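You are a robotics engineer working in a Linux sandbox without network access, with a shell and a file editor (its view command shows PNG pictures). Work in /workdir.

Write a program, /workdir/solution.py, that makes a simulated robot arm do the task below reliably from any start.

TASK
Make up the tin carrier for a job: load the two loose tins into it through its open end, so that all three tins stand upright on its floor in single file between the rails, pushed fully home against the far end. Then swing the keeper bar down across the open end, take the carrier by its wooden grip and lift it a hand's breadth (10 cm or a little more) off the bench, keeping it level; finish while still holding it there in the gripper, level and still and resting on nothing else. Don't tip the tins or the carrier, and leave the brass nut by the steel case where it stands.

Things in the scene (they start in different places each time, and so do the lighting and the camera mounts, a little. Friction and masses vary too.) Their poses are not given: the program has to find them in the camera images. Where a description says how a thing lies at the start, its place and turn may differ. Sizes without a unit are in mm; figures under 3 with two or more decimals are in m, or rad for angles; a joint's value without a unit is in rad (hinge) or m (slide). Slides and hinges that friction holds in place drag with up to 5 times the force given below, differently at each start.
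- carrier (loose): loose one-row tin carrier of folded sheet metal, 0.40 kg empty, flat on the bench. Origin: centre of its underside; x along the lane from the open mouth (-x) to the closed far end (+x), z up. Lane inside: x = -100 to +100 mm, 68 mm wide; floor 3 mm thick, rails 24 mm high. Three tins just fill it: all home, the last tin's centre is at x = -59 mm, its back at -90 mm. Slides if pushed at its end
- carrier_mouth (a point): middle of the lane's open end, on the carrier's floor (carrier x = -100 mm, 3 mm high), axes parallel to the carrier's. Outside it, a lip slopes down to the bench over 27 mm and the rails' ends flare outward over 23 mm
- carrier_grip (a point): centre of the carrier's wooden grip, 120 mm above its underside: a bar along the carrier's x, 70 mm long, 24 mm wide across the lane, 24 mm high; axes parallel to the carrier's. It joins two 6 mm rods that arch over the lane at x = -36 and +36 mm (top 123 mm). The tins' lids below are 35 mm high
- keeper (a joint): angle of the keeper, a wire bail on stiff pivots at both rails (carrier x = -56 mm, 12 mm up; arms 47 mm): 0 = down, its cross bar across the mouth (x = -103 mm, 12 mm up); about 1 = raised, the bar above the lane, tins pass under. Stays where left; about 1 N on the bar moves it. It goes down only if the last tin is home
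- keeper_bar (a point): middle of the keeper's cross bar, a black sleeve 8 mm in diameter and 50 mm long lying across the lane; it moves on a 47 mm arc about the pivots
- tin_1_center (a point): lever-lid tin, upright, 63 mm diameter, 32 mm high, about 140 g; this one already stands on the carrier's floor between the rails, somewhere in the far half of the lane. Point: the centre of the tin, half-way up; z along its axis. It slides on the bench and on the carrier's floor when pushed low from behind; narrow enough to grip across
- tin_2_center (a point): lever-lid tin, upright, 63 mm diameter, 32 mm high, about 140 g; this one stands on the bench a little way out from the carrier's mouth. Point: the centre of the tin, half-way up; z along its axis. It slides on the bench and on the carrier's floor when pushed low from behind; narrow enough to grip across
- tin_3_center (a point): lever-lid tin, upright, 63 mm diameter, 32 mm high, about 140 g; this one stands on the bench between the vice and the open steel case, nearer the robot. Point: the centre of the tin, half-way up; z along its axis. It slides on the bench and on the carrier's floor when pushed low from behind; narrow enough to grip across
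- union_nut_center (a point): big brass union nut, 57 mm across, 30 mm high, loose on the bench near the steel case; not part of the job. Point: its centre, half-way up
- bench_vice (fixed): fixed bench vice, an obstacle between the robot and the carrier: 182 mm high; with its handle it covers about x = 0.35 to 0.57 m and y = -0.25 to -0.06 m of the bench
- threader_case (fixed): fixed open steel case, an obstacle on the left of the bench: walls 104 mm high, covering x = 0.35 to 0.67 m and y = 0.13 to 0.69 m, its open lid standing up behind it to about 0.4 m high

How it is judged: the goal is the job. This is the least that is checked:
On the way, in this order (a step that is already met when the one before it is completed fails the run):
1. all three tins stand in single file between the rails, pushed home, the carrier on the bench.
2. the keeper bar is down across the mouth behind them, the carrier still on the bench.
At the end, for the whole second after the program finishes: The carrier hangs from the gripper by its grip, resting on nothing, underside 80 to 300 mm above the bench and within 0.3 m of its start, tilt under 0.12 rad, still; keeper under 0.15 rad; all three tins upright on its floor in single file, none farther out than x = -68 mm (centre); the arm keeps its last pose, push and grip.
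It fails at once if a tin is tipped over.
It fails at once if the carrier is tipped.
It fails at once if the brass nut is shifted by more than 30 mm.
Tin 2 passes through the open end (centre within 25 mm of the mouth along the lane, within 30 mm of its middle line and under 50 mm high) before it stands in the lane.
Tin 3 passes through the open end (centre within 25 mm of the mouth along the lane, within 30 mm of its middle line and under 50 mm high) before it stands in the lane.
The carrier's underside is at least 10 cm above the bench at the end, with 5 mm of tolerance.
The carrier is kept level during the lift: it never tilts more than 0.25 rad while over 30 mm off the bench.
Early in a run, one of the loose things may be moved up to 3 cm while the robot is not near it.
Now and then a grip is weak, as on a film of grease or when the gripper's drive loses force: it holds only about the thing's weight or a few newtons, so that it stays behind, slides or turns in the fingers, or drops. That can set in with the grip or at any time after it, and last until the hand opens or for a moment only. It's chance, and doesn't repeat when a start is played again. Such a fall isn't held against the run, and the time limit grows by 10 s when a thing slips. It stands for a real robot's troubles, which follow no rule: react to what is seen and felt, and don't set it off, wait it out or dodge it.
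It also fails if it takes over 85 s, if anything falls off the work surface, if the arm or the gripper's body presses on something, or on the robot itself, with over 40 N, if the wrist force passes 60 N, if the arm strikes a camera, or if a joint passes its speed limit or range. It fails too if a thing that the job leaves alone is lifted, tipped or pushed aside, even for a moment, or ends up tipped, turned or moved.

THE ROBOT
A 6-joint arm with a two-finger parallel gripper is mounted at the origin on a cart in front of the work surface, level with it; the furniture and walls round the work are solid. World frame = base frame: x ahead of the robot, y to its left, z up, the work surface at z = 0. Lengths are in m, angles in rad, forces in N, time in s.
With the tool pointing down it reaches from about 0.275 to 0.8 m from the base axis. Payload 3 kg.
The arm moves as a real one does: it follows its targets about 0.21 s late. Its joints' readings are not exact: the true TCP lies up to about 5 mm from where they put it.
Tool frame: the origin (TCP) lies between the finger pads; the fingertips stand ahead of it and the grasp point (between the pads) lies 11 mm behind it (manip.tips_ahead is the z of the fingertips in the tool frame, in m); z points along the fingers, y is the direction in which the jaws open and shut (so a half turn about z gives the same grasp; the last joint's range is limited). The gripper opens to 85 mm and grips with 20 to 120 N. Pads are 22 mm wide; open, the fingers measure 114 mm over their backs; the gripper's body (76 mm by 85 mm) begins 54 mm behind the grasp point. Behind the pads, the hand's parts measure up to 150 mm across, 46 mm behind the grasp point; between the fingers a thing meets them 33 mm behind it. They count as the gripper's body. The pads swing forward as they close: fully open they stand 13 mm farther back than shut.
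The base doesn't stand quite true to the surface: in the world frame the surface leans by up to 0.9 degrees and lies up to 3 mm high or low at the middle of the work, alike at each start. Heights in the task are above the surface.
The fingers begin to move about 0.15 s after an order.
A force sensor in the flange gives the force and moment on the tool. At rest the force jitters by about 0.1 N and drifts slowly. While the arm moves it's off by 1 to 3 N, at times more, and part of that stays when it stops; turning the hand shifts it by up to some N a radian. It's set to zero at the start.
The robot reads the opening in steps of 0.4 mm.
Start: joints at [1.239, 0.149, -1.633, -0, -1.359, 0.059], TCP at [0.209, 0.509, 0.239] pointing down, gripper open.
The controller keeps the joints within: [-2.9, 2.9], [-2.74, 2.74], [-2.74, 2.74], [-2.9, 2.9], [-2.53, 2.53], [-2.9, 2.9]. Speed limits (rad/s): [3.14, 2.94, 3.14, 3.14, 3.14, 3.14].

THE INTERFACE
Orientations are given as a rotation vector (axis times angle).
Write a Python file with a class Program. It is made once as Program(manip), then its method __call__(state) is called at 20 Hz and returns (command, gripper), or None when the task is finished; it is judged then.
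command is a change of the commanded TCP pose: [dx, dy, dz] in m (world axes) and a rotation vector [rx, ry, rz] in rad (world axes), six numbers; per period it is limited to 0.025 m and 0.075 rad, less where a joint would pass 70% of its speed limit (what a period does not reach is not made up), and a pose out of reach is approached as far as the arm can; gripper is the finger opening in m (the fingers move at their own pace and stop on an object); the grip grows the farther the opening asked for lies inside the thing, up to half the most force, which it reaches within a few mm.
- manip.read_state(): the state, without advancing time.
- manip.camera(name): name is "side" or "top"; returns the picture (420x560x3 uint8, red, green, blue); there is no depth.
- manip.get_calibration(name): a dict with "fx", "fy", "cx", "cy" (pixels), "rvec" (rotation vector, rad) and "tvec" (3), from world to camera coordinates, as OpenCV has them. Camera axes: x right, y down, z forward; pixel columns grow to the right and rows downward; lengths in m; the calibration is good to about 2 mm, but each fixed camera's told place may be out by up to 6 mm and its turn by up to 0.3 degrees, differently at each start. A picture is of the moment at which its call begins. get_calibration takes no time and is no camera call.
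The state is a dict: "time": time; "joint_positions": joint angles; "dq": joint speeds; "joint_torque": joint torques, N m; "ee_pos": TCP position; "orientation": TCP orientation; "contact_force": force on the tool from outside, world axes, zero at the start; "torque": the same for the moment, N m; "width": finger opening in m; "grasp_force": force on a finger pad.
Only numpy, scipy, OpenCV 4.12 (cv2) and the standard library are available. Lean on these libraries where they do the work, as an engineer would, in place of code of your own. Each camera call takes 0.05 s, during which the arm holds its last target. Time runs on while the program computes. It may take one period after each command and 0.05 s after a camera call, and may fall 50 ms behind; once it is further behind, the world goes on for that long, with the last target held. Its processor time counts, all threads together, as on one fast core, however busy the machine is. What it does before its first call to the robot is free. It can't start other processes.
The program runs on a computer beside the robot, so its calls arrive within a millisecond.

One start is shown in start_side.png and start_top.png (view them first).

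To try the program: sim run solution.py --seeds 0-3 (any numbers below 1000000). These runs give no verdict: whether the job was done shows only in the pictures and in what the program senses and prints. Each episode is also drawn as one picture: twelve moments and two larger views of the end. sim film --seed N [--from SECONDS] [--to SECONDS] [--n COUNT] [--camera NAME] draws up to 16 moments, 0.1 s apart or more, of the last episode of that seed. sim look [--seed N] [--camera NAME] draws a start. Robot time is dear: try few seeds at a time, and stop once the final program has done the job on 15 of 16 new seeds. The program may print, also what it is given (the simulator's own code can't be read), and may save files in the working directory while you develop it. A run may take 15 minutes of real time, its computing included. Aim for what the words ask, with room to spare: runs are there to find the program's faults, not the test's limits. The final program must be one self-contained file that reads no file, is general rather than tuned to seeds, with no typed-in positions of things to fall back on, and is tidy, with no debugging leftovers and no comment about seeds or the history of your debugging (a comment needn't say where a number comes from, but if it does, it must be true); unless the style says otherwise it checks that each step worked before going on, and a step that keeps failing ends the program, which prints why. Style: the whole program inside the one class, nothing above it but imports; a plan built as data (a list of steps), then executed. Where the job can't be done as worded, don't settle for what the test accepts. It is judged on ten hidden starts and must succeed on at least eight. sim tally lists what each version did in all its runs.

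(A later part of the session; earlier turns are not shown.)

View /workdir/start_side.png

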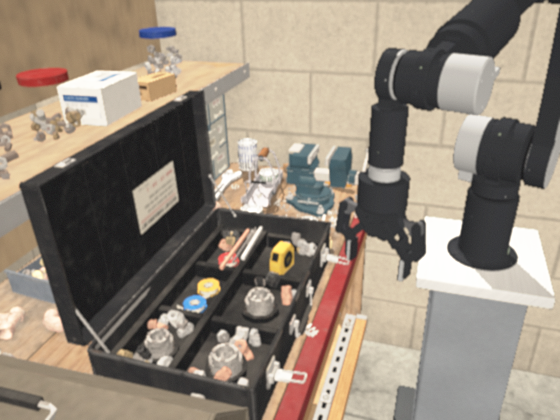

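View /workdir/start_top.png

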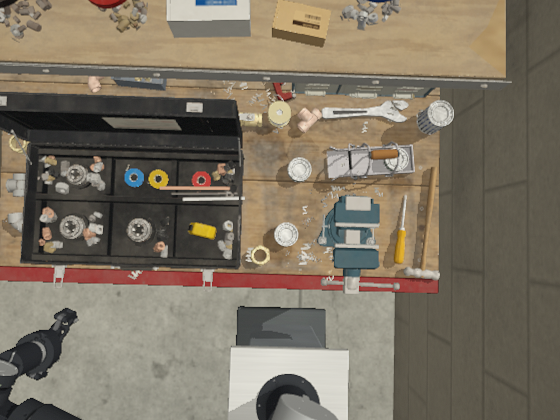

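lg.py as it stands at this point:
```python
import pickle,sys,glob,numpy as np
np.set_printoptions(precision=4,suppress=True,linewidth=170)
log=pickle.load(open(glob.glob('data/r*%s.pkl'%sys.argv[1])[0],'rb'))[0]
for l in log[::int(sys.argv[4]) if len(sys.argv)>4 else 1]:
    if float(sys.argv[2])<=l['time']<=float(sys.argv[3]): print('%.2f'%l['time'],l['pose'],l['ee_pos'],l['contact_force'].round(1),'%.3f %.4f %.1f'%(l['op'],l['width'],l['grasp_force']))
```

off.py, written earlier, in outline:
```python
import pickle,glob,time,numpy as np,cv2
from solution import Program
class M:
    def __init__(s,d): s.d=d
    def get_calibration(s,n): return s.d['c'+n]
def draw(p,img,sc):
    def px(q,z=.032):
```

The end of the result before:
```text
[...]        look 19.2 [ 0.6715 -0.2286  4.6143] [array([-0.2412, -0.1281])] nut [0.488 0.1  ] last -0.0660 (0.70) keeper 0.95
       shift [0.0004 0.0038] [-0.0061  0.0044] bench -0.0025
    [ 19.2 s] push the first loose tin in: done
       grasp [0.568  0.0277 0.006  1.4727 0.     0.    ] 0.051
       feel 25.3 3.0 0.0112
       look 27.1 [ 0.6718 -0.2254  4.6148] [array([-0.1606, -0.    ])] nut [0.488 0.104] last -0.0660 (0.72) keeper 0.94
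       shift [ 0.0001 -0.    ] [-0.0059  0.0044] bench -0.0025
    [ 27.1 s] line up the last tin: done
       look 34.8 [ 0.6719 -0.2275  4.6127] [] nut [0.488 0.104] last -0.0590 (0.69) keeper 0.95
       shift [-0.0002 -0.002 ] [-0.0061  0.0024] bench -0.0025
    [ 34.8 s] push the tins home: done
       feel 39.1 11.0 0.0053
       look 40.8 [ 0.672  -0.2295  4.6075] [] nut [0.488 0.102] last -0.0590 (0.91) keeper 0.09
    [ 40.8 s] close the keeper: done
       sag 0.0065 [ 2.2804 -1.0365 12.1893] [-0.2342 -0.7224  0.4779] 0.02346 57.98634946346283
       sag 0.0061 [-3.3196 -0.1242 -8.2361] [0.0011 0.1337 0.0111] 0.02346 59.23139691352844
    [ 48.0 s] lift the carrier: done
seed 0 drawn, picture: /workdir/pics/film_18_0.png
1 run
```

```bash
cd /workdir; python3 lg.py 467297 4.4 8 2; echo; python3 lg.py 286319 21.5 25.6 2; echo; python3 lg.py 099918 43.7 50 3; echo; python3 lg.py 801134 28.5 32.4 3
```

View /workdir/pics/film_17_5.png

```text
4.45 [ 0.6782  0.0059  0.0169  2.0159 -0.17    0.    ] [0.6783 0.0062 0.0245] [1.  2.4 1. ] 0.085 0.0848 0.0
4.55 [ 0.6782  0.0059  0.011   2.0159 -0.17    0.    ] [0.6784 0.0062 0.0229] [0.6 2.2 1.2] 0.085 0.0848 0.0
4.65 [ 0.6782  0.0059  0.0105  2.0159 -0.17    0.    ] [0.6786 0.0061 0.0194] [0.6 1.2 1. ] 0.085 0.0848 0.0
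4.75 [ 0.6782  0.0059  0.0105  2.0159 -0.17    0.    ] [0.6783 0.0062 0.0147] [0.7 1.9 0.1] 0.085 0.0848 0.0
4.85 [ 0.6782  0.0059  0.0111  2.0159 -0.17    0.    ] [0.678  0.0062 0.0119] [ 0.7  2.  -0.1] 0.067 0.0848 0.0
4.95 [ 0.6782  0.0059  0.0123  2.0159 -0.17    0.    ] [0.6781 0.0062 0.0113] [0.5 1.8 0.3] 0.067 0.0848 0.0
5.05 [ 0.6782  0.0059  0.0135  2.0159 -0.17    0.    ] [0.6781 0.0062 0.0113] [0.5 1.7 0.5] 0.064 0.0794 0.0
5.15 [ 0.6782  0.0059  0.0147  2.0159 -0.17    0.    ] [0.6781 0.0061 0.0113] [0.2 1.  0.9] 0.061 0.0673 0.5
5.25 [ 0.6782  0.0059  0.0159  2.0159 -0.17    0.    ] [0.6781 0.0062 0.0113] [-0.4  1.3  1.5] 0.058 0.0645 0.7
5.35 [ 0.6782  0.0059  0.0171  2.0159 -0.17    0.    ] [0.6782 0.0061 0.0116] [ 1.  -0.9 23.4] 0.055 0.0622 45.9
5.45 [ 0.6782  0.0059  0.0171  2.0159 -0.17    0.    ] [0.6782 0.0061 0.0119] [ 0.7 -1.8 11.1] 0.051 0.0618 62.3
5.55 [ 0.6782  0.0059  0.0171  2.0159 -0.17    0.    ] [0.6782 0.0061 0.0119] [ 3.2 -2.   9.7] 0.051 0.0618 62.6
5.65 [ 0.6783  0.0045  0.0196  1.992  -0.17    0.    ] [0.6782 0.0061 0.0119] [ 3.2 -1.7  9.6] 0.051 0.0618 62.6
5.75 [ 0.6784 -0.0001  0.0222  1.9161 -0.17    0.    ] [0.6778 0.0062 0.0122] [ 0.3  1.5 -1.6] 0.051 0.0618 65.3
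5.85 [ 0.6786 -0.0076  0.0235  1.7937 -0.17    0.    ] [0.6776 0.0048 0.0147] [ 0.2  1.3 -1.7] 0.051 0.0618 65.3
5.95 [ 0.6788 -0.0155  0.0235  1.6637 -0.17    0.    ] [0.6763 0.0018 0.0183] [ 0.1  2.1 -2.3] 0.051 0.0618 65.2
6.05 [ 0.6787 -0.0258  0.0235  1.5561 -0.17    0.    ] [ 0.6764 -0.0038  0.02  ] [-0.9  2.2 -0.6] 0.051 0.0618 65.3
6.15 [ 0.6784 -0.0352  0.0235  1.5005 -0.17    0.    ] [ 0.6766 -0.0111  0.0207] [ 0.4  2.7 -1.9] 0.051 0.0618 65.3
6.25 [ 0.678  -0.0409  0.0235  1.4923 -0.17    0.    ] [ 0.6765 -0.0199  0.021 ] [ 0.3  0.1 -1.5] 0.051 0.0618 65.3
6.35 [ 0.678  -0.0409  0.0235  1.4923 -0.17    0.    ] [ 0.6762 -0.0289  0.0213] [-0.1  1.9 -1.7] 0.051 0.0618 65.3
6.45 [ 0.678  -0.0409  0.0235  1.4923 -0.17    0.    ] [ 0.6761 -0.0356  0.0215] [ 0.1  0.4 -1.3] 0.051 0.0618 65.3
6.55 [ 0.678  -0.0409  0.0235  1.4923 -0.17    0.    ] [ 0.6768 -0.0388  0.0222] [ 0.5  0.3 -1.9] 0.051 0.0618 65.3
6.65 [ 0.678  -0.0409  0.022   1.4923 -0.17    0.    ] [ 0.6774 -0.0398  0.023 ] [-0.1  0.7 -2.1] 0.051 0.0618 65.3
6.75 [ 0.678  -0.0409  0.0205  1.4923 -0.17    0.    ] [ 0.6778 -0.0401  0.0234] [ 0.6  0.9 -1.9] 0.051 0.0618 65.3
6.85 [ 0.678  -0.0409  0.019   1.4923 -0.17    0.    ] [ 0.6781 -0.0403  0.0231] [ 0.6  0.6 -1.6] 0.051 0.0618 65.3
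6.95 [ 0.678  -0.0409  0.0175  1.4923 -0.17    0.    ] [ 0.6785 -0.0404  0.0229] [ 0.3  0.9 -1.9] 0.051 0.0618 65.3
7.05 [ 0.678  -0.0409  0.016   1.4923 -0.17    0.    ] [ 0.679  -0.0405  0.0228] [ 0.   0.6 -1.5] 0.051 0.0618 65.3
7.15 [ 0.678  -0.0409  0.0145  1.4923 -0.17    0.    ] [ 0.6795 -0.0407  0.0226] [ 0.1  0.8 -1.3] 0.051 0.0618 65.3
7.25 [ 0.678  -0.0409  0.013   1.4923 -0.17    0.    ] [ 0.6797 -0.0407  0.0215] [-0.9  0.5 -0.9] 0.051 0.0618 53.6
7.35 [ 0.678  -0.0409  0.0115  1.4923 -0.17    0.    ] [ 0.6791 -0.0407  0.0185] [-0.5  1.2 -1.1] 0.051 0.0630 10.8
7.45 [ 0.6792 -0.0408  0.0185  1.4923 -0.17    0.    ] [ 0.6792 -0.0408  0.018 ] [-7.   1.7 43.9] 0.085 0.0614 62.6
7.55 [ 0.6792 -0.0408  0.0185  1.4923 -0.17    0.    ] [ 0.6791 -0.0408  0.018 ] [-7.   1.7 44.1] 0.085 0.0614 62.6
7.65 [ 0.6792 -0.0408  0.0185  1.4923 -0.17    0.    ] [ 0.6789 -0.0408  0.0174] [ 0.6 -0.3 -0.1] 0.085 0.0673 0.0
7.75 [ 0.6792 -0.0408  0.0185  1.4923 -0.17    0.    ] [ 0.6788 -0.0407  0.0173] [-0.1  0.9 -1.2] 0.085 0.0805 0.0
7.85 [ 0.6792 -0.0408  0.0305  1.4923 -0.17    0.    ] [ 0.6787 -0.0407  0.0173] [-0.   0.3 -0.5] 0.085 0.0848 0.0
7.95 [ 0.6792 -0.0408  0.0585  1.4923 -0.17    0.    ] [ 0.677  -0.0404  0.0174] [ 0.  -0.2 -0. ] 0.085 0.0848 0.0

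21.55 [0.568  0.0277 0.006  1.4727 0.     0.    ] [0.5682 0.0282 0.0199] [-3.9  1.   0.4] 0.085 0.0848 0.0
21.65 [0.568  0.0277 0.006  1.4727 0.     0.    ] [0.5684 0.0282 0.0147] [-3.5  1.2  0. ] 0.085 0.0848 0.0
21.75 [0.568  0.0277 0.006  1.4727 0.     0.    ] [0.5678 0.0282 0.0095] [-3.1  1.7 -0.1] 0.085 0.0848 0.0
21.85 [0.568  0.0277 0.0072 1.4727 0.     0.    ] [0.5676 0.0281 0.0072] [-2.8  0.6  0.6] 0.067 0.0848 0.0
21.95 [0.568  0.0277 0.0084 1.4727 0.     0.    ] [0.5678 0.0282 0.0068] [-3.3  0.4  0.6] 0.066 0.0848 0.0
22.05 [0.568  0.0277 0.0096 1.4727 0.     0.    ] [0.5678 0.0282 0.0068] [-3.5  0.4  0.7] 0.063 0.0727 0.0
22.15 [0.568  0.0277 0.0108 1.4727 0.     0.    ] [0.5678 0.0282 0.0068] [-3.6  0.5  0.4] 0.060 0.0661 0.0
22.25 [0.568  0.0277 0.012  1.4727 0.     0.    ] [0.5678 0.0282 0.0069] [-6.7  0.6 11.5] 0.057 0.0630 12.6
22.35 [0.568  0.0277 0.0126 1.4727 0.     0.    ] [0.5678 0.0282 0.0074] [-2.8  1.1  4.2] 0.051 0.0622 64.1
22.45 [0.568  0.0277 0.0126 1.4727 0.     0.    ] [0.5674 0.0281 0.0076] [-3.2  0.8 -1.3] 0.051 0.0618 65.4
22.55 [0.568  0.0277 0.0148 1.4727 0.     0.    ] [0.5667 0.028  0.0089] [-3.5  0.2 -2.1] 0.051 0.0618 65.4
22.65 [0.568  0.0277 0.0258 1.4727 0.     0.    ] [0.567  0.0281 0.0106] [-3.7  0.  -2. ] 0.051 0.0618 65.4
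22.75 [0.5701 0.0272 0.0434 1.4727 0.     0.    ] [0.5666 0.028  0.0134] [-3.3  0.7 -2.5] 0.051 0.0622 52.4
22.85 [0.5806 0.0248 0.0546 1.4727 0.     0.    ] [0.565  0.0279 0.0206] [-3.1  0.9 -3.3] 0.051 0.0618 68.9
22.95 [0.5998 0.0204 0.057  1.4727 0.     0.    ] [0.5665 0.0276 0.0335] [-5.5  1.  -2.1] 0.051 0.0618 66.2
23.05 [0.6212 0.0155 0.057  1.4727 0.     0.    ] [0.5774 0.0261 0.0485] [-5.6 -0.1 -0. ] 0.051 0.0618 66.2
23.15 [0.6427 0.0106 0.057  1.4727 0.     0.    ] [0.5947 0.0233 0.0605] [-4.3  1.3 -0.9] 0.051 0.0618 66.2
23.25 [0.6641 0.0057 0.057  1.4727 0.     0.    ] [0.6136 0.0191 0.0644] [-4.3  0.2 -1.1] 0.051 0.0618 66.2
23.35 [ 0.6805 -0.0031  0.057   1.4727  0.      0.    ] [0.6335 0.0144 0.065 ] [-3.8  0.9 -1.6] 0.051 0.0618 66.2
23.45 [ 0.688  -0.0188  0.057   1.4727  0.      0.    ] [0.654  0.0092 0.0653] [-4.4  1.  -1.3] 0.051 0.0618 66.2
23.55 [ 0.6883 -0.0402  0.057   1.4727  0.      0.    ] [0.6714 0.0015 0.0651] [-2.3  1.3 -1.6] 0.051 0.0618 66.2
23.65 [ 0.6879 -0.0562  0.0509  1.4727  0.      0.    ] [ 0.6824 -0.0112  0.0645] [-3.9  0.8 -1.8] 0.051 0.0618 66.2
23.75 [ 0.6878 -0.0634  0.037   1.4727  0.      0.    ] [ 0.6869 -0.0285  0.0627] [-4.   1.4 -1. ] 0.051 0.0618 66.2
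23.85 [ 0.6877 -0.0637  0.0237  1.4727  0.      0.    ] [ 0.6868 -0.0453  0.0565] [-2.4  0.6 -0.4] 0.051 0.0618 66.2
23.95 [ 0.6877 -0.0637  0.019   1.4727  0.      0.    ] [ 0.6862 -0.0563  0.045 ] [-2.8 -0.6 -1.8] 0.051 0.0618 66.2
24.05 [ 0.6877 -0.0637  0.019   1.4727  0.      0.    ] [ 0.6877 -0.061   0.0329] [-3.8  0.7 -2.7] 0.051 0.0618 66.2
24.15 [ 0.6877 -0.0637  0.019   1.4727  0.      0.    ] [ 0.6881 -0.0623  0.0251] [-3.5  0.7 -1.4] 0.051 0.0618 66.2
24.25 [ 0.6877 -0.0637  0.019   1.4727  0.      0.    ] [ 0.6887 -0.0629  0.0223] [-2.8  0.4 -1.1] 0.051 0.0618 66.2
24.35 [ 0.6877 -0.0637  0.019   1.4727  0.      0.    ] [ 0.6892 -0.0631  0.0217] [-3.1 -0.1 -1.1] 0.051 0.0618 66.2
24.45 [ 0.6877 -0.0637  0.019   1.4727  0.      0.    ] [ 0.6895 -0.0632  0.0215] [-3.5 -0.3 -1. ] 0.051 0.0618 66.2
24.55 [ 0.6877 -0.0637  0.0182  1.4727  0.      0.    ] [ 0.6895 -0.0634  0.0213] [-3.5  0.2 -1.1] 0.051 0.0618 66.2
24.65 [ 0.6877 -0.0637  0.0167  1.4727  0.      0.    ] [ 0.6895 -0.0635  0.0211] [-3.8  0.4 -0.4] 0.051 0.0618 66.2
24.75 [ 0.6877 -0.0637  0.0152  1.4727  0.      0.    ] [ 0.6886 -0.0635  0.0198] [-4.5  0.4 -1.3] 0.051 0.0618 66.2
24.85 [ 0.6877 -0.0637  0.0137  1.4727  0.      0.    ] [ 0.6882 -0.0635  0.0182] [-3.6  0.3 -1.4] 0.051 0.0618 66.2
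24.95 [ 0.6877 -0.0637  0.0122  1.4727  0.      0.    ] [ 0.688  -0.0635  0.0166] [-3.6  0.4 -1.4] 0.051 0.0618 66.2
25.05 [ 0.6877 -0.0637  0.0107  1.4727  0.      0.    ] [ 0.688  -0.0635  0.0151] [-3.3  0.  -1.5] 0.051 0.0618 66.2
25.15 [ 0.6877 -0.0637  0.0092  1.4727  0.      0.    ] [ 0.6879 -0.0636  0.0136] [-3.4  0.2 -1.6] 0.051 0.0618 66.2
25.25 [ 0.6879 -0.0635  0.0126  1.4727  0.      0.    ] [ 0.6879 -0.0635  0.0121] [-3.9  2.4  5.1] 0.051 0.0618 67.2
25.35 [ 0.6879 -0.0635  0.0126  1.4727  0.      0.    ] [ 0.6879 -0.0634  0.012 ] [-4.8  5.1 16. ] 0.085 0.0618 68.5
25.45 [ 0.6879 -0.0635  0.0126  1.4727  0.      0.    ] [ 0.6879 -0.0634  0.012 ] [-4.5  5.1 16. ] 0.085 0.0618 68.5
25.55 [ 0.6879 -0.0635  0.0126  1.4727  0.      0.    ] [ 0.6878 -0.0636  0.0117] [-4.  -0.7  0.2] 0.085 0.0743 0.0

43.72 [ 0.6423 -0.1566  0.1044  1.5483  0.      0.    ] [ 0.6424 -0.1562  0.1036] [-1.4 -1.1  0.3] 0.028 0.0481 0.0
43.87 [ 0.6423 -0.1566  0.1062  1.5483  0.      0.    ] [ 0.6424 -0.1562  0.1036] [-1.5 -1.2  0.3] 0.024 0.0348 0.0
44.02 [ 0.6423 -0.1566  0.108   1.5483  0.      0.    ] [ 0.6425 -0.1562  0.1036] [ 1.6 -1.5  2.5] 0.019 0.0254 1.6
44.17 [ 0.6423 -0.1566  0.1092  1.5483  0.      0.    ] [ 0.6427 -0.1562  0.1037] [ 4.6 -1.5  7.7] 0.012 0.0235 58.2
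44.32 [ 0.6423 -0.1566  0.1092  1.5483  0.      0.    ] [ 0.6426 -0.1562  0.1037] [ 4.5 -1.3  6.9] 0.012 0.0235 58.8
44.52 [ 0.6423 -0.1566  0.1142  1.5483  0.      0.    ] [ 0.6424 -0.1561  0.1038] [ 5.5 -2.6  7.4] 0.012 0.0235 59.0
44.67 [ 0.6423 -0.1566  0.1201  1.5483  0.      0.    ] [ 0.6405 -0.1558  0.1039] [-1.6 -1.  -7.6] 0.012 0.0235 59.0
44.82 [ 0.6423 -0.1566  0.1206  1.5483  0.      0.    ] [ 0.6382 -0.1553  0.1089] [-1.2 -1.2 -7.5] 0.012 0.0231 59.0
44.97 [ 0.6423 -0.1566  0.1206  1.5483  0.      0.    ] [ 0.6413 -0.1559  0.1173] [-1.5 -0.8 -7.7] 0.012 0.0227 60.3
45.12 [ 0.6423 -0.1566  0.1278  1.5483  0.      0.    ] [ 0.642  -0.1561  0.1198] [-1.6 -0.7 -7.9] 0.012 0.0227 60.3
45.27 [ 0.6423 -0.1566  0.1446  1.5483  0.      0.    ] [ 0.6419 -0.156   0.123 ] [-1.6 -0.8 -9.4] 0.012 0.0227 60.2
45.42 [ 0.6423 -0.1566  0.1626  1.5483  0.      0.    ] [ 0.6421 -0.1561  0.1344] [-0.3 -1.8 -8.2] 0.012 0.0227 60.2
45.57 [ 0.6423 -0.1566  0.1806  1.5483  0.      0.    ] [ 0.6426 -0.1566  0.1516] [-1.  -1.  -8.8] 0.012 0.0227 60.2
45.72 [ 0.6423 -0.1566  0.1986  1.5483  0.      0.    ] [ 0.6427 -0.1567  0.1693] [-0.5 -1.9 -7.3] 0.012 0.0227 60.2
45.87 [ 0.6423 -0.1566  0.2166  1.5483  0.      0.    ] [ 0.6426 -0.1566  0.187 ] [ 0.  -0.8 -7.2] 0.012 0.0227 60.2
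46.02 [ 0.6423 -0.1566  0.2322  1.5483  0.      0.    ] [ 0.6426 -0.1566  0.2049] [-0.6 -1.1 -8.7] 0.012 0.0227 60.2
46.17 [ 0.6423 -0.1566  0.2376  1.5483  0.      0.    ] [ 0.6427 -0.1566  0.2221] [-0.8 -0.5 -7.4] 0.012 0.0227 60.2
46.32 [ 0.6423 -0.1566  0.2376  1.5483  0.      0.    ] [ 0.6428 -0.1567  0.2336] [-0.9 -1.5 -7.1] 0.012 0.0227 60.3
46.47 [ 0.6423 -0.1566  0.2376  1.5483  0.      0.    ] [ 0.6424 -0.1566  0.2368] [-0.7 -1.5 -8.2] 0.012 0.0227 60.2
46.62 [ 0.6423 -0.1566  0.2376  1.5483  0.      0.    ] [ 0.6422 -0.1566  0.2374] [-1.  -1.4 -8.7] 0.012 0.0227 60.2
46.82 [ 0.6423 -0.1566  0.2331  1.5483  0.      0.    ] [ 0.6423 -0.1566  0.2379] [-1.1 -1.5 -8.6] 0.012 0.0227 60.2
46.97 [ 0.6423 -0.1566  0.2151  1.5483  0.      0.    ] [ 0.6423 -0.1566  0.2379] [-1.1 -1.3 -8.5] 0.012 0.0227 60.2
47.12 [ 0.6423 -0.1566  0.1926  1.5483  0.      0.    ] [ 0.6448 -0.1571  0.2339] [-1.5 -1.  -6.2] 0.012 0.0227 60.3
47.27 [ 0.6423 -0.1566  0.1701  1.5483  0.      0.    ] [ 0.6438 -0.1569  0.214 ] [-1.9 -0.1 -7.9] 0.012 0.0227 60.3
47.42 [ 0.6423 -0.1566  0.1476  1.5483  0.      0.    ] [ 0.6428 -0.1567  0.1879] [-1.3  0.2 -7.8] 0.012 0.0227 60.2
47.57 [ 0.6423 -0.1566  0.1341  1.5483  0.      0.    ] [ 0.6427 -0.1567  0.1642] [-1.4 -1.2 -7.4] 0.012 0.0227 60.2
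47.72 [ 0.6423 -0.1566  0.1326  1.5483  0.      0.    ] [ 0.6423 -0.1566  0.1448] [-0.7 -1.3 -7.9] 0.012 0.0227 60.2
47.87 [ 0.6423 -0.1566  0.1326  1.5483  0.      0.    ] [ 0.6422 -0.1566  0.1359] [-1.4 -0.4 -8.4] 0.012 0.0227 60.2
48.02 [ 0.6423 -0.1566  0.1304  1.5483  0.      0.    ] [ 0.6427 -0.1567  0.1343] [-1.6 -0.9 -7.4] 0.012 0.0227 60.2
48.17 [ 0.6423 -0.1566  0.1281  1.5483  0.      0.    ] [ 0.6427 -0.1567  0.1328] [-1.4 -0.7 -7.5] 0.012 0.0227 60.2
48.32 [ 0.6423 -0.1566  0.1259  1.5483  0.      0.    ] [ 0.6425 -0.1566  0.1304] [-1.7 -1.5 -6.8] 0.012 0.0227 60.2
48.47 [ 0.6423 -0.1566  0.1236  1.5483  0.      0.    ] [ 0.6424 -0.1566  0.128 ] [-1.5 -1.3 -7.3] 0.012 0.0227 60.2
48.62 [ 0.6423 -0.1566  0.1214  1.5483  0.      0.    ] [ 0.6424 -0.1566  0.1257] [-1.8 -1.1 -6.7] 0.012 0.0227 60.2
48.77 [ 0.6423 -0.1566  0.1191  1.5483  0.      0.    ] [ 0.6424 -0.1566  0.1235] [-1.4 -1.3 -7.5] 0.012 0.0227 60.2
48.92 [ 0.6423 -0.1566  0.1169  1.5483  0.      0.    ] [ 0.6424 -0.1566  0.1212] [-1.9 -2.  -7.7] 0.012 0.0227 60.2
49.07 [ 0.6423 -0.1566  0.1146  1.5483  0.      0.    ] [ 0.6424 -0.1566  0.119 ] [-1.8 -0.8 -7.5] 0.012 0.0227 60.2
49.22 [ 0.6423 -0.1566  0.1124  1.5483  0.      0.    ] [ 0.6424 -0.1566  0.1167] [-1.3 -1.  -7.7] 0.012 0.0227 60.2
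49.37 [ 0.6428 -0.1567  0.1163  1.5483  0.      0.    ] [ 0.6429 -0.1567  0.1158] [-2.1 -0.8  7.4] 0.048 0.0227 62.3
49.52 [ 0.6428 -0.1567  0.1163  1.5483  0.      0.    ] [ 0.6429 -0.1567  0.1157] [-2.1 -0.4  8.9] 0.048 0.0227 62.5
49.67 [ 0.6428 -0.1567  0.1163  1.5483  0.      0.    ] [ 0.643  -0.1563  0.1156] [-1.8 -1.3 -0. ] 0.048 0.0434 0.0
49.82 [ 0.6428 -0.1567  0.1203  1.5483  0.      0.    ] [ 0.643  -0.1563  0.1156] [-1.9 -1.3  0.5] 0.048 0.0481 0.0
49.97 [ 0.64   -0.1487  0.1478  1.5488  0.      0.    ] [ 0.6421 -0.1561  0.1156] [-1.2 -1.3  0.8] 0.048 0.0481 0.0

28.62 [0.641  0.0167 0.0136 1.6157 0.     0.04  ] [0.6415 0.017  0.0296] [-0.6  0.4 -0.5] 0.020 0.0199 0.0
28.77 [0.641  0.0167 0.0132 1.6157 0.     0.04  ] [0.641  0.017  0.0197] [-0.6  0.6 -0. ] 0.020 0.0199 0.0
28.92 [0.6412 0.0137 0.0132 1.6157 0.     0.04  ] [0.6407 0.0168 0.0147] [-0.9  0.1 -1.1] 0.020 0.0199 0.0
29.07 [0.6416 0.0047 0.0133 1.6157 0.0048 0.0374] [0.6412 0.0158 0.0141] [-0.6  0.3 -0.3] 0.020 0.0199 0.0
29.22 [ 0.6421 -0.0042  0.0138  1.6157  0.0192  0.0298] [0.6411 0.0103 0.0135] [-0.7  0.6 -0.8] 0.020 0.0199 0.0
29.37 [ 0.6426 -0.0132  0.0142  1.6157  0.0336  0.0221] [0.6406 0.0022 0.0119] [-0.3  3.2  2.3] 0.020 0.0199 1.4
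29.52 [ 0.6431 -0.0222  0.0146  1.6157  0.048   0.0144] [ 0.6405 -0.007   0.0125] [-1.   0.8 -1.3] 0.020 0.0199 0.4
29.67 [ 0.6436 -0.0312  0.0151  1.6157  0.0624  0.0067] [ 0.6421 -0.016   0.0139] [-0.5  1.5 -1.4] 0.020 0.0199 0.3
29.82 [ 0.6441 -0.0401  0.0156  1.6157  0.0807  0.0005] [ 0.6431 -0.0248  0.0149] [-1.   1.7 -1.3] 0.020 0.0199 0.4
29.97 [ 0.6445 -0.0491  0.0161  1.6157  0.1138  0.    ] [ 0.6438 -0.0336  0.0156] [-1.   2.1  0. ] 0.020 0.0199 0.8
30.12 [ 0.6449 -0.0581  0.0167  1.6157  0.145   0.    ] [ 0.6445 -0.0427  0.0163] [-0.8  2.4 -0.2] 0.020 0.0199 0.8
30.27 [ 0.6453 -0.067   0.0172  1.6157  0.15    0.    ] [ 0.6461 -0.0519  0.0181] [-1.5  2.3 -2. ] 0.020 0.0199 0.9
30.42 [ 0.6457 -0.076   0.0176  1.6157  0.15    0.    ] [ 0.6469 -0.06    0.0192] [-0.6  1.7 -2.3] 0.020 0.0199 0.9
30.57 [ 0.6461 -0.085   0.0181  1.6157  0.15    0.    ] [ 0.6463 -0.0694  0.0191] [-0.7  2.3 -2.1] 0.020 0.0199 1.0
30.72 [ 0.6463 -0.0895  0.0183  1.6157  0.15    0.    ] [ 0.6451 -0.0787  0.0185] [-1.   2.9 -0.9] 0.020 0.0199 1.0
30.87 [ 0.6464 -0.092   0.0184  1.6157  0.15    0.    ] [ 0.6448 -0.086   0.0178] [ 0.6  3.8 -1.3] 0.020 0.0199 1.6
31.02 [ 0.6466 -0.0957  0.0186  1.6157  0.15    0.    ] [ 0.6446 -0.0892  0.0175] [ 0.9  5.3 -0.7] 0.020 0.0199 2.1
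31.17 [ 0.6468 -0.099   0.0188  1.6157  0.15    0.    ] [ 0.6446 -0.0927  0.0176] [-0.6  2.8 -1.2] 0.020 0.0199 1.4
31.32 [ 0.6468 -0.0995  0.0188  1.6157  0.15    0.    ] [ 0.6456 -0.0965  0.0183] [-1.3  4.3 -2.6] 0.020 0.0199 2.1
31.47 [ 0.6468 -0.0995  0.0188  1.6157  0.15    0.    ] [ 0.6462 -0.0985  0.0188] [-1.2  5.2 -2.8] 0.020 0.0199 2.2
31.62 [ 0.6468 -0.0995  0.0188  1.6157  0.15    0.    ] [ 0.6466 -0.099   0.0191] [-1.3  5.1 -2.5] 0.020 0.0199 2.2
31.77 [ 0.6466 -0.0945  0.0185  1.6157  0.15    0.    ] [ 0.6467 -0.0991  0.0192] [-1.3  4.8 -2.5] 0.020 0.0199 2.2
31.92 [ 0.6461 -0.0845  0.0181  1.6157  0.15    0.    ] [ 0.6467 -0.0991  0.0192] [-1.2  4.9 -2.7] 0.020 0.0199 2.2
32.07 [ 0.6461 -0.0845  0.0301  1.6157  0.15    0.    ] [ 0.6473 -0.0953  0.0192] [-0.8  0.  -1.2] 0.020 0.0199 0.0
32.22 [ 0.6461 -0.0845  0.0781  1.6157  0.15    0.    ] [ 0.6482 -0.0888  0.0204] [-0.9  0.1 -2. ] 0.020 0.0199 0.0
32.37 [ 0.645  -0.0821  0.1355  1.6153  0.1486  0.    ] [ 0.6431 -0.0872  0.0434] [-2.  -0.8 -2.5] 0.020 0.0199 0.0
```

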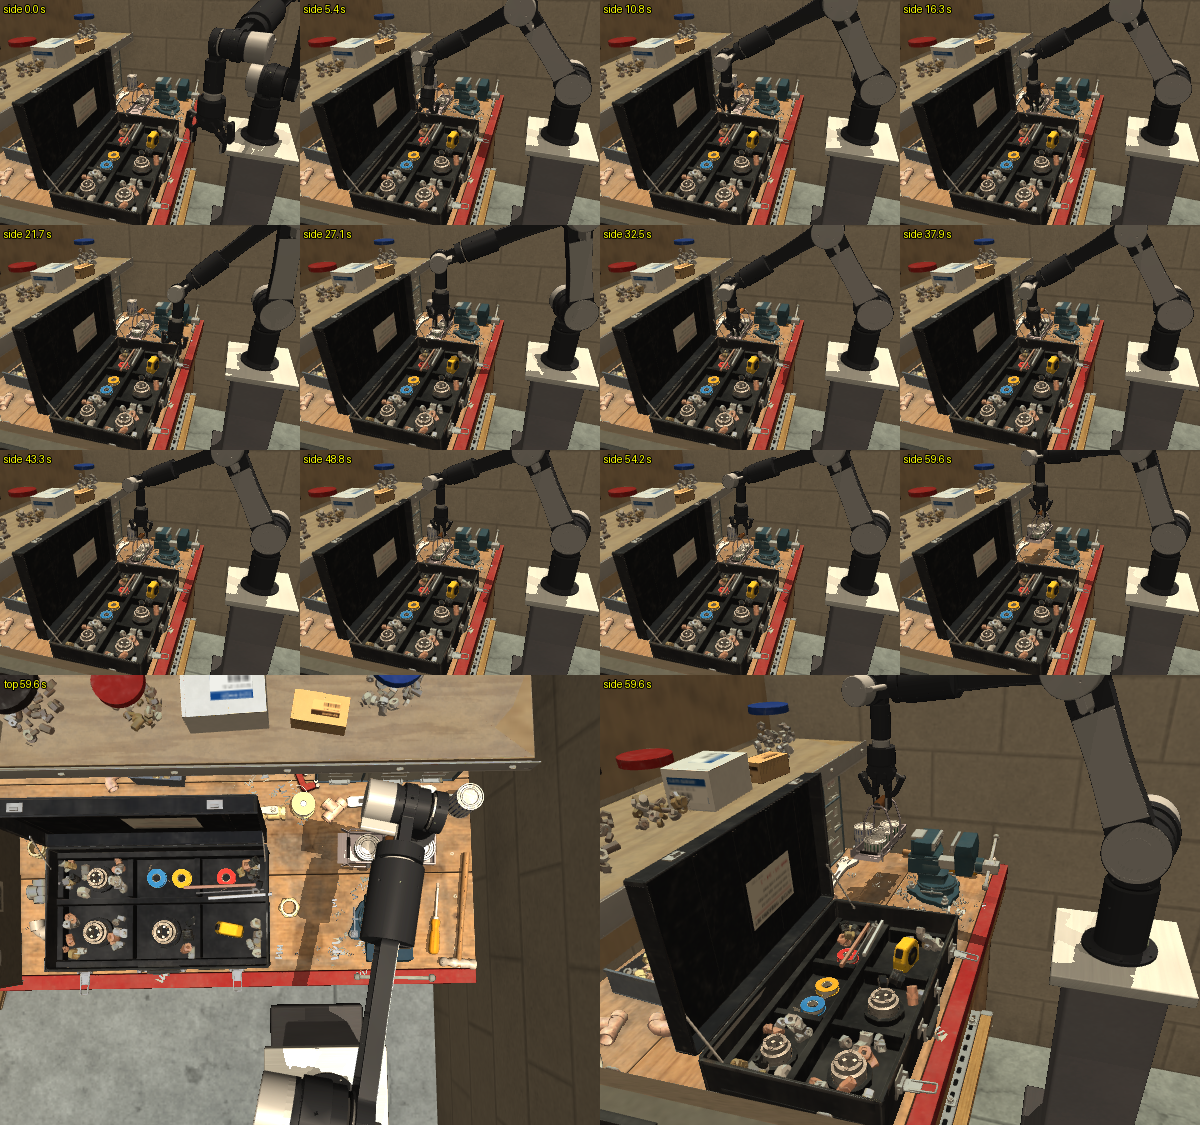

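```bash
cd /workdir; cat > o6.py <<'E'
from off import *
from scipy import ndimage
import types,itertools
D=[]
for f in sorted(glob.glob('data/r*.pkl')):
    log,looks,cal,_=pickle.load(open(f,'rb'))
    if len(looks)<6: continue
    p=Program(M({'ctop':cal['top'],'cside':cal['side']}));S=[(l[1].astype('f4'),p.read_scene(l[1])) for l in looks];D.append((p,S))
for sg,sc_,kind,delin,r0,r1 in itertools.product((1.8,2.5),(.04,.08),('tanh','red'),(0,1),(8,),(29,32)):
    def fd(p,image,places,z):
        sh=np.log(np.maximum(p.sample(image,places,z).mean(axis=2),0)+10);d=(sh-cv2.GaussianBlur(sh,(0,0),sg))/sc_
        return np.tanh(d) if kind=='tanh' else d/(1+d*d)
    res=[];far=[];nofar=[];bad=0
    for p,S in D:
        grid=np.stack(np.mgrid[-40:41,-40:41],-1);d=fd(p,S[0][0],S[0][1].tins[0]+.001*grid,.032);r=np.linalg.norm(grid,axis=-1)
        pr=ndimage.mean(d,np.rint(r).astype(int),np.arange(33));m=(r>r0)&(r<=r1);pat=np.interp(r,np.arange(33),pr);pat=((pat-pat[m].mean())*m)[7:-7,7:-7].astype('f4')
        for im,sc in S:
            g=.001*np.stack(np.mgrid[-168:110,-37:38],-1);d=fd(p,im,p.turn_2d(g,sc.carrier[2])+sc.carrier[:2],.035)
            if delin: d=d-np.median(d,1,keepdims=True);d=d-np.median(d,0,keepdims=True)
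            mt=cv2.matchTemplate(d,pat,cv2.TM_CCORR).max(1)/np.sum(pat**2);x=np.arange(len(mt))-135
            near=x<-45;t=abs(x-sc.last_tin_x*1000)<=3
            if len(sc.tins)==2: nofar.append(mt[near].max())
            else: res.append((mt[t].max(),mt[near&~t].max()))
            if len(sc.tins)==0: far.append(mt[abs(x-68)<4].max())
    res=np.array(res);print(sg,sc_,kind,delin,r1,'true min %.2f ratio min %.2f mean %.2f empty max %.2f (%.2f) far min %.2f'%(res[:,0].min(),(res[:,0]/res[:,1]).min(),(res[:,0]/res[:,1]).mean(),max(nofar),res[:,0].min()/max(nofar),min(far)))
E
python3 o6.py
```

```text
1.8 0.04 tanh 0 29 true min 0.44 ratio min 0.92 mean 2.39 empty max 0.39 (1.13) far min 0.79
1.8 0.04 tanh 0 32 true min 0.50 ratio min 1.69 mean 2.49 empty max 0.32 (1.56) far min 0.61
1.8 0.04 tanh 1 29 true min 0.48 ratio min 1.39 mean 2.69 empty max 0.28 (1.69) far min 0.71
1.8 0.04 tanh 1 32 true min 0.48 ratio min 2.06 mean 3.11 empty max 0.22 (2.13) far min 0.53
1.8 0.04 red 0 29 true min 0.37 ratio min 0.97 mean 2.86 empty max 0.37 (0.99) far min 0.68
1.8 0.04 red 0 32 true min 0.38 ratio min 1.37 mean 2.86 empty max 0.29 (1.32) far min 0.59
1.8 0.04 red 1 29 true min 0.33 ratio min 1.15 mean 2.85 empty max 0.28 (1.18) far min 0.63
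1.8 0.04 red 1 32 true min 0.39 ratio min 1.78 mean 2.91 empty max 0.26 (1.51) far min 0.54
1.8 0.08 tanh 0 29 true min 0.47 ratio min 0.97 mean 2.13 empty max 0.47 (1.01) far min 0.80
1.8 0.08 tanh 0 32 true min 0.50 ratio min 1.73 mean 2.27 empty max 0.38 (1.33) far min 0.59
1.8 0.08 tanh 1 29 true min 0.57 ratio min 1.56 mean 2.62 empty max 0.30 (1.94) far min 0.74
1.8 0.08 tanh 1 32 true min 0.52 ratio min 2.19 mean 3.11 empty max 0.25 (2.07) far min 0.50
1.8 0.08 red 0 29 true min 0.46 ratio min 0.95 mean 2.51 empty max 0.41 (1.12) far min 0.77
1.8 0.08 red 0 32 true min 0.47 ratio min 1.69 mean 2.57 empty max 0.29 (1.61) far min 0.61
1.8 0.08 red 1 29 true min 0.42 ratio min 1.23 mean 2.74 empty max 0.30 (1.41) far min 0.69
1.8 0.08 red 1 32 true min 0.45 ratio min 1.94 mean 3.07 empty max 0.21 (2.13) far min 0.53
2.5 0.04 tanh 0 29 true min 0.38 ratio min 0.81 mean 1.98 empty max 0.40 (0.95) far min 0.66
2.5 0.04 tanh 0 32 true min 0.44 ratio min 1.42 mean 2.50 empty max 0.35 (1.28) far min 0.59
2.5 0.04 tanh 1 29 true min 0.36 ratio min 0.94 mean 2.11 empty max 0.34 (1.06) far min 0.61
2.5 0.04 tanh 1 32 true min 0.39 ratio min 1.54 mean 2.63 empty max 0.26 (1.53) far min 0.50
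2.5 0.04 red 0 29 true min 0.26 ratio min 0.91 mean 2.21 empty max 0.33 (0.77) far min 0.50
2.5 0.04 red 0 32 true min 0.28 ratio min 1.25 mean 2.73 empty max 0.31 (0.90) far min 0.52
2.5 0.04 red 1 29 true min 0.25 ratio min 1.03 mean 2.23 empty max 0.24 (1.02) far min 0.43
2.5 0.04 red 1 32 true min 0.27 ratio min 1.16 mean 2.60 empty max 0.22 (1.21) far min 0.43
2.5 0.08 tanh 0 29 true min 0.41 ratio min 0.85 mean 1.82 empty max 0.46 (0.89) far min 0.68
2.5 0.08 tanh 0 32 true min 0.44 ratio min 1.28 mean 2.23 empty max 0.34 (1.31) far min 0.58
2.5 0.08 tanh 1 29 true min 0.42 ratio min 1.08 mean 2.03 empty max 0.38 (1.11) far min 0.66
2.5 0.08 tanh 1 32 true min 0.44 ratio min 1.91 mean 2.77 empty max 0.24 (1.82) far min 0.50
2.5 0.08 red 0 29 true min 0.36 ratio min 0.88 mean 2.08 empty max 0.35 (1.03) far min 0.64
2.5 0.08 red 0 32 true min 0.37 ratio min 1.51 mean 2.58 empty max 0.32 (1.18) far min 0.56
2.5 0.08 red 1 29 true min 0.31 ratio min 0.88 mean 2.20 empty max 0.29 (1.09) far min 0.54
2.5 0.08 red 1 32 true min 0.36 ratio min 1.43 mean 2.57 empty max 0.22 (1.59) far min 0.47
```

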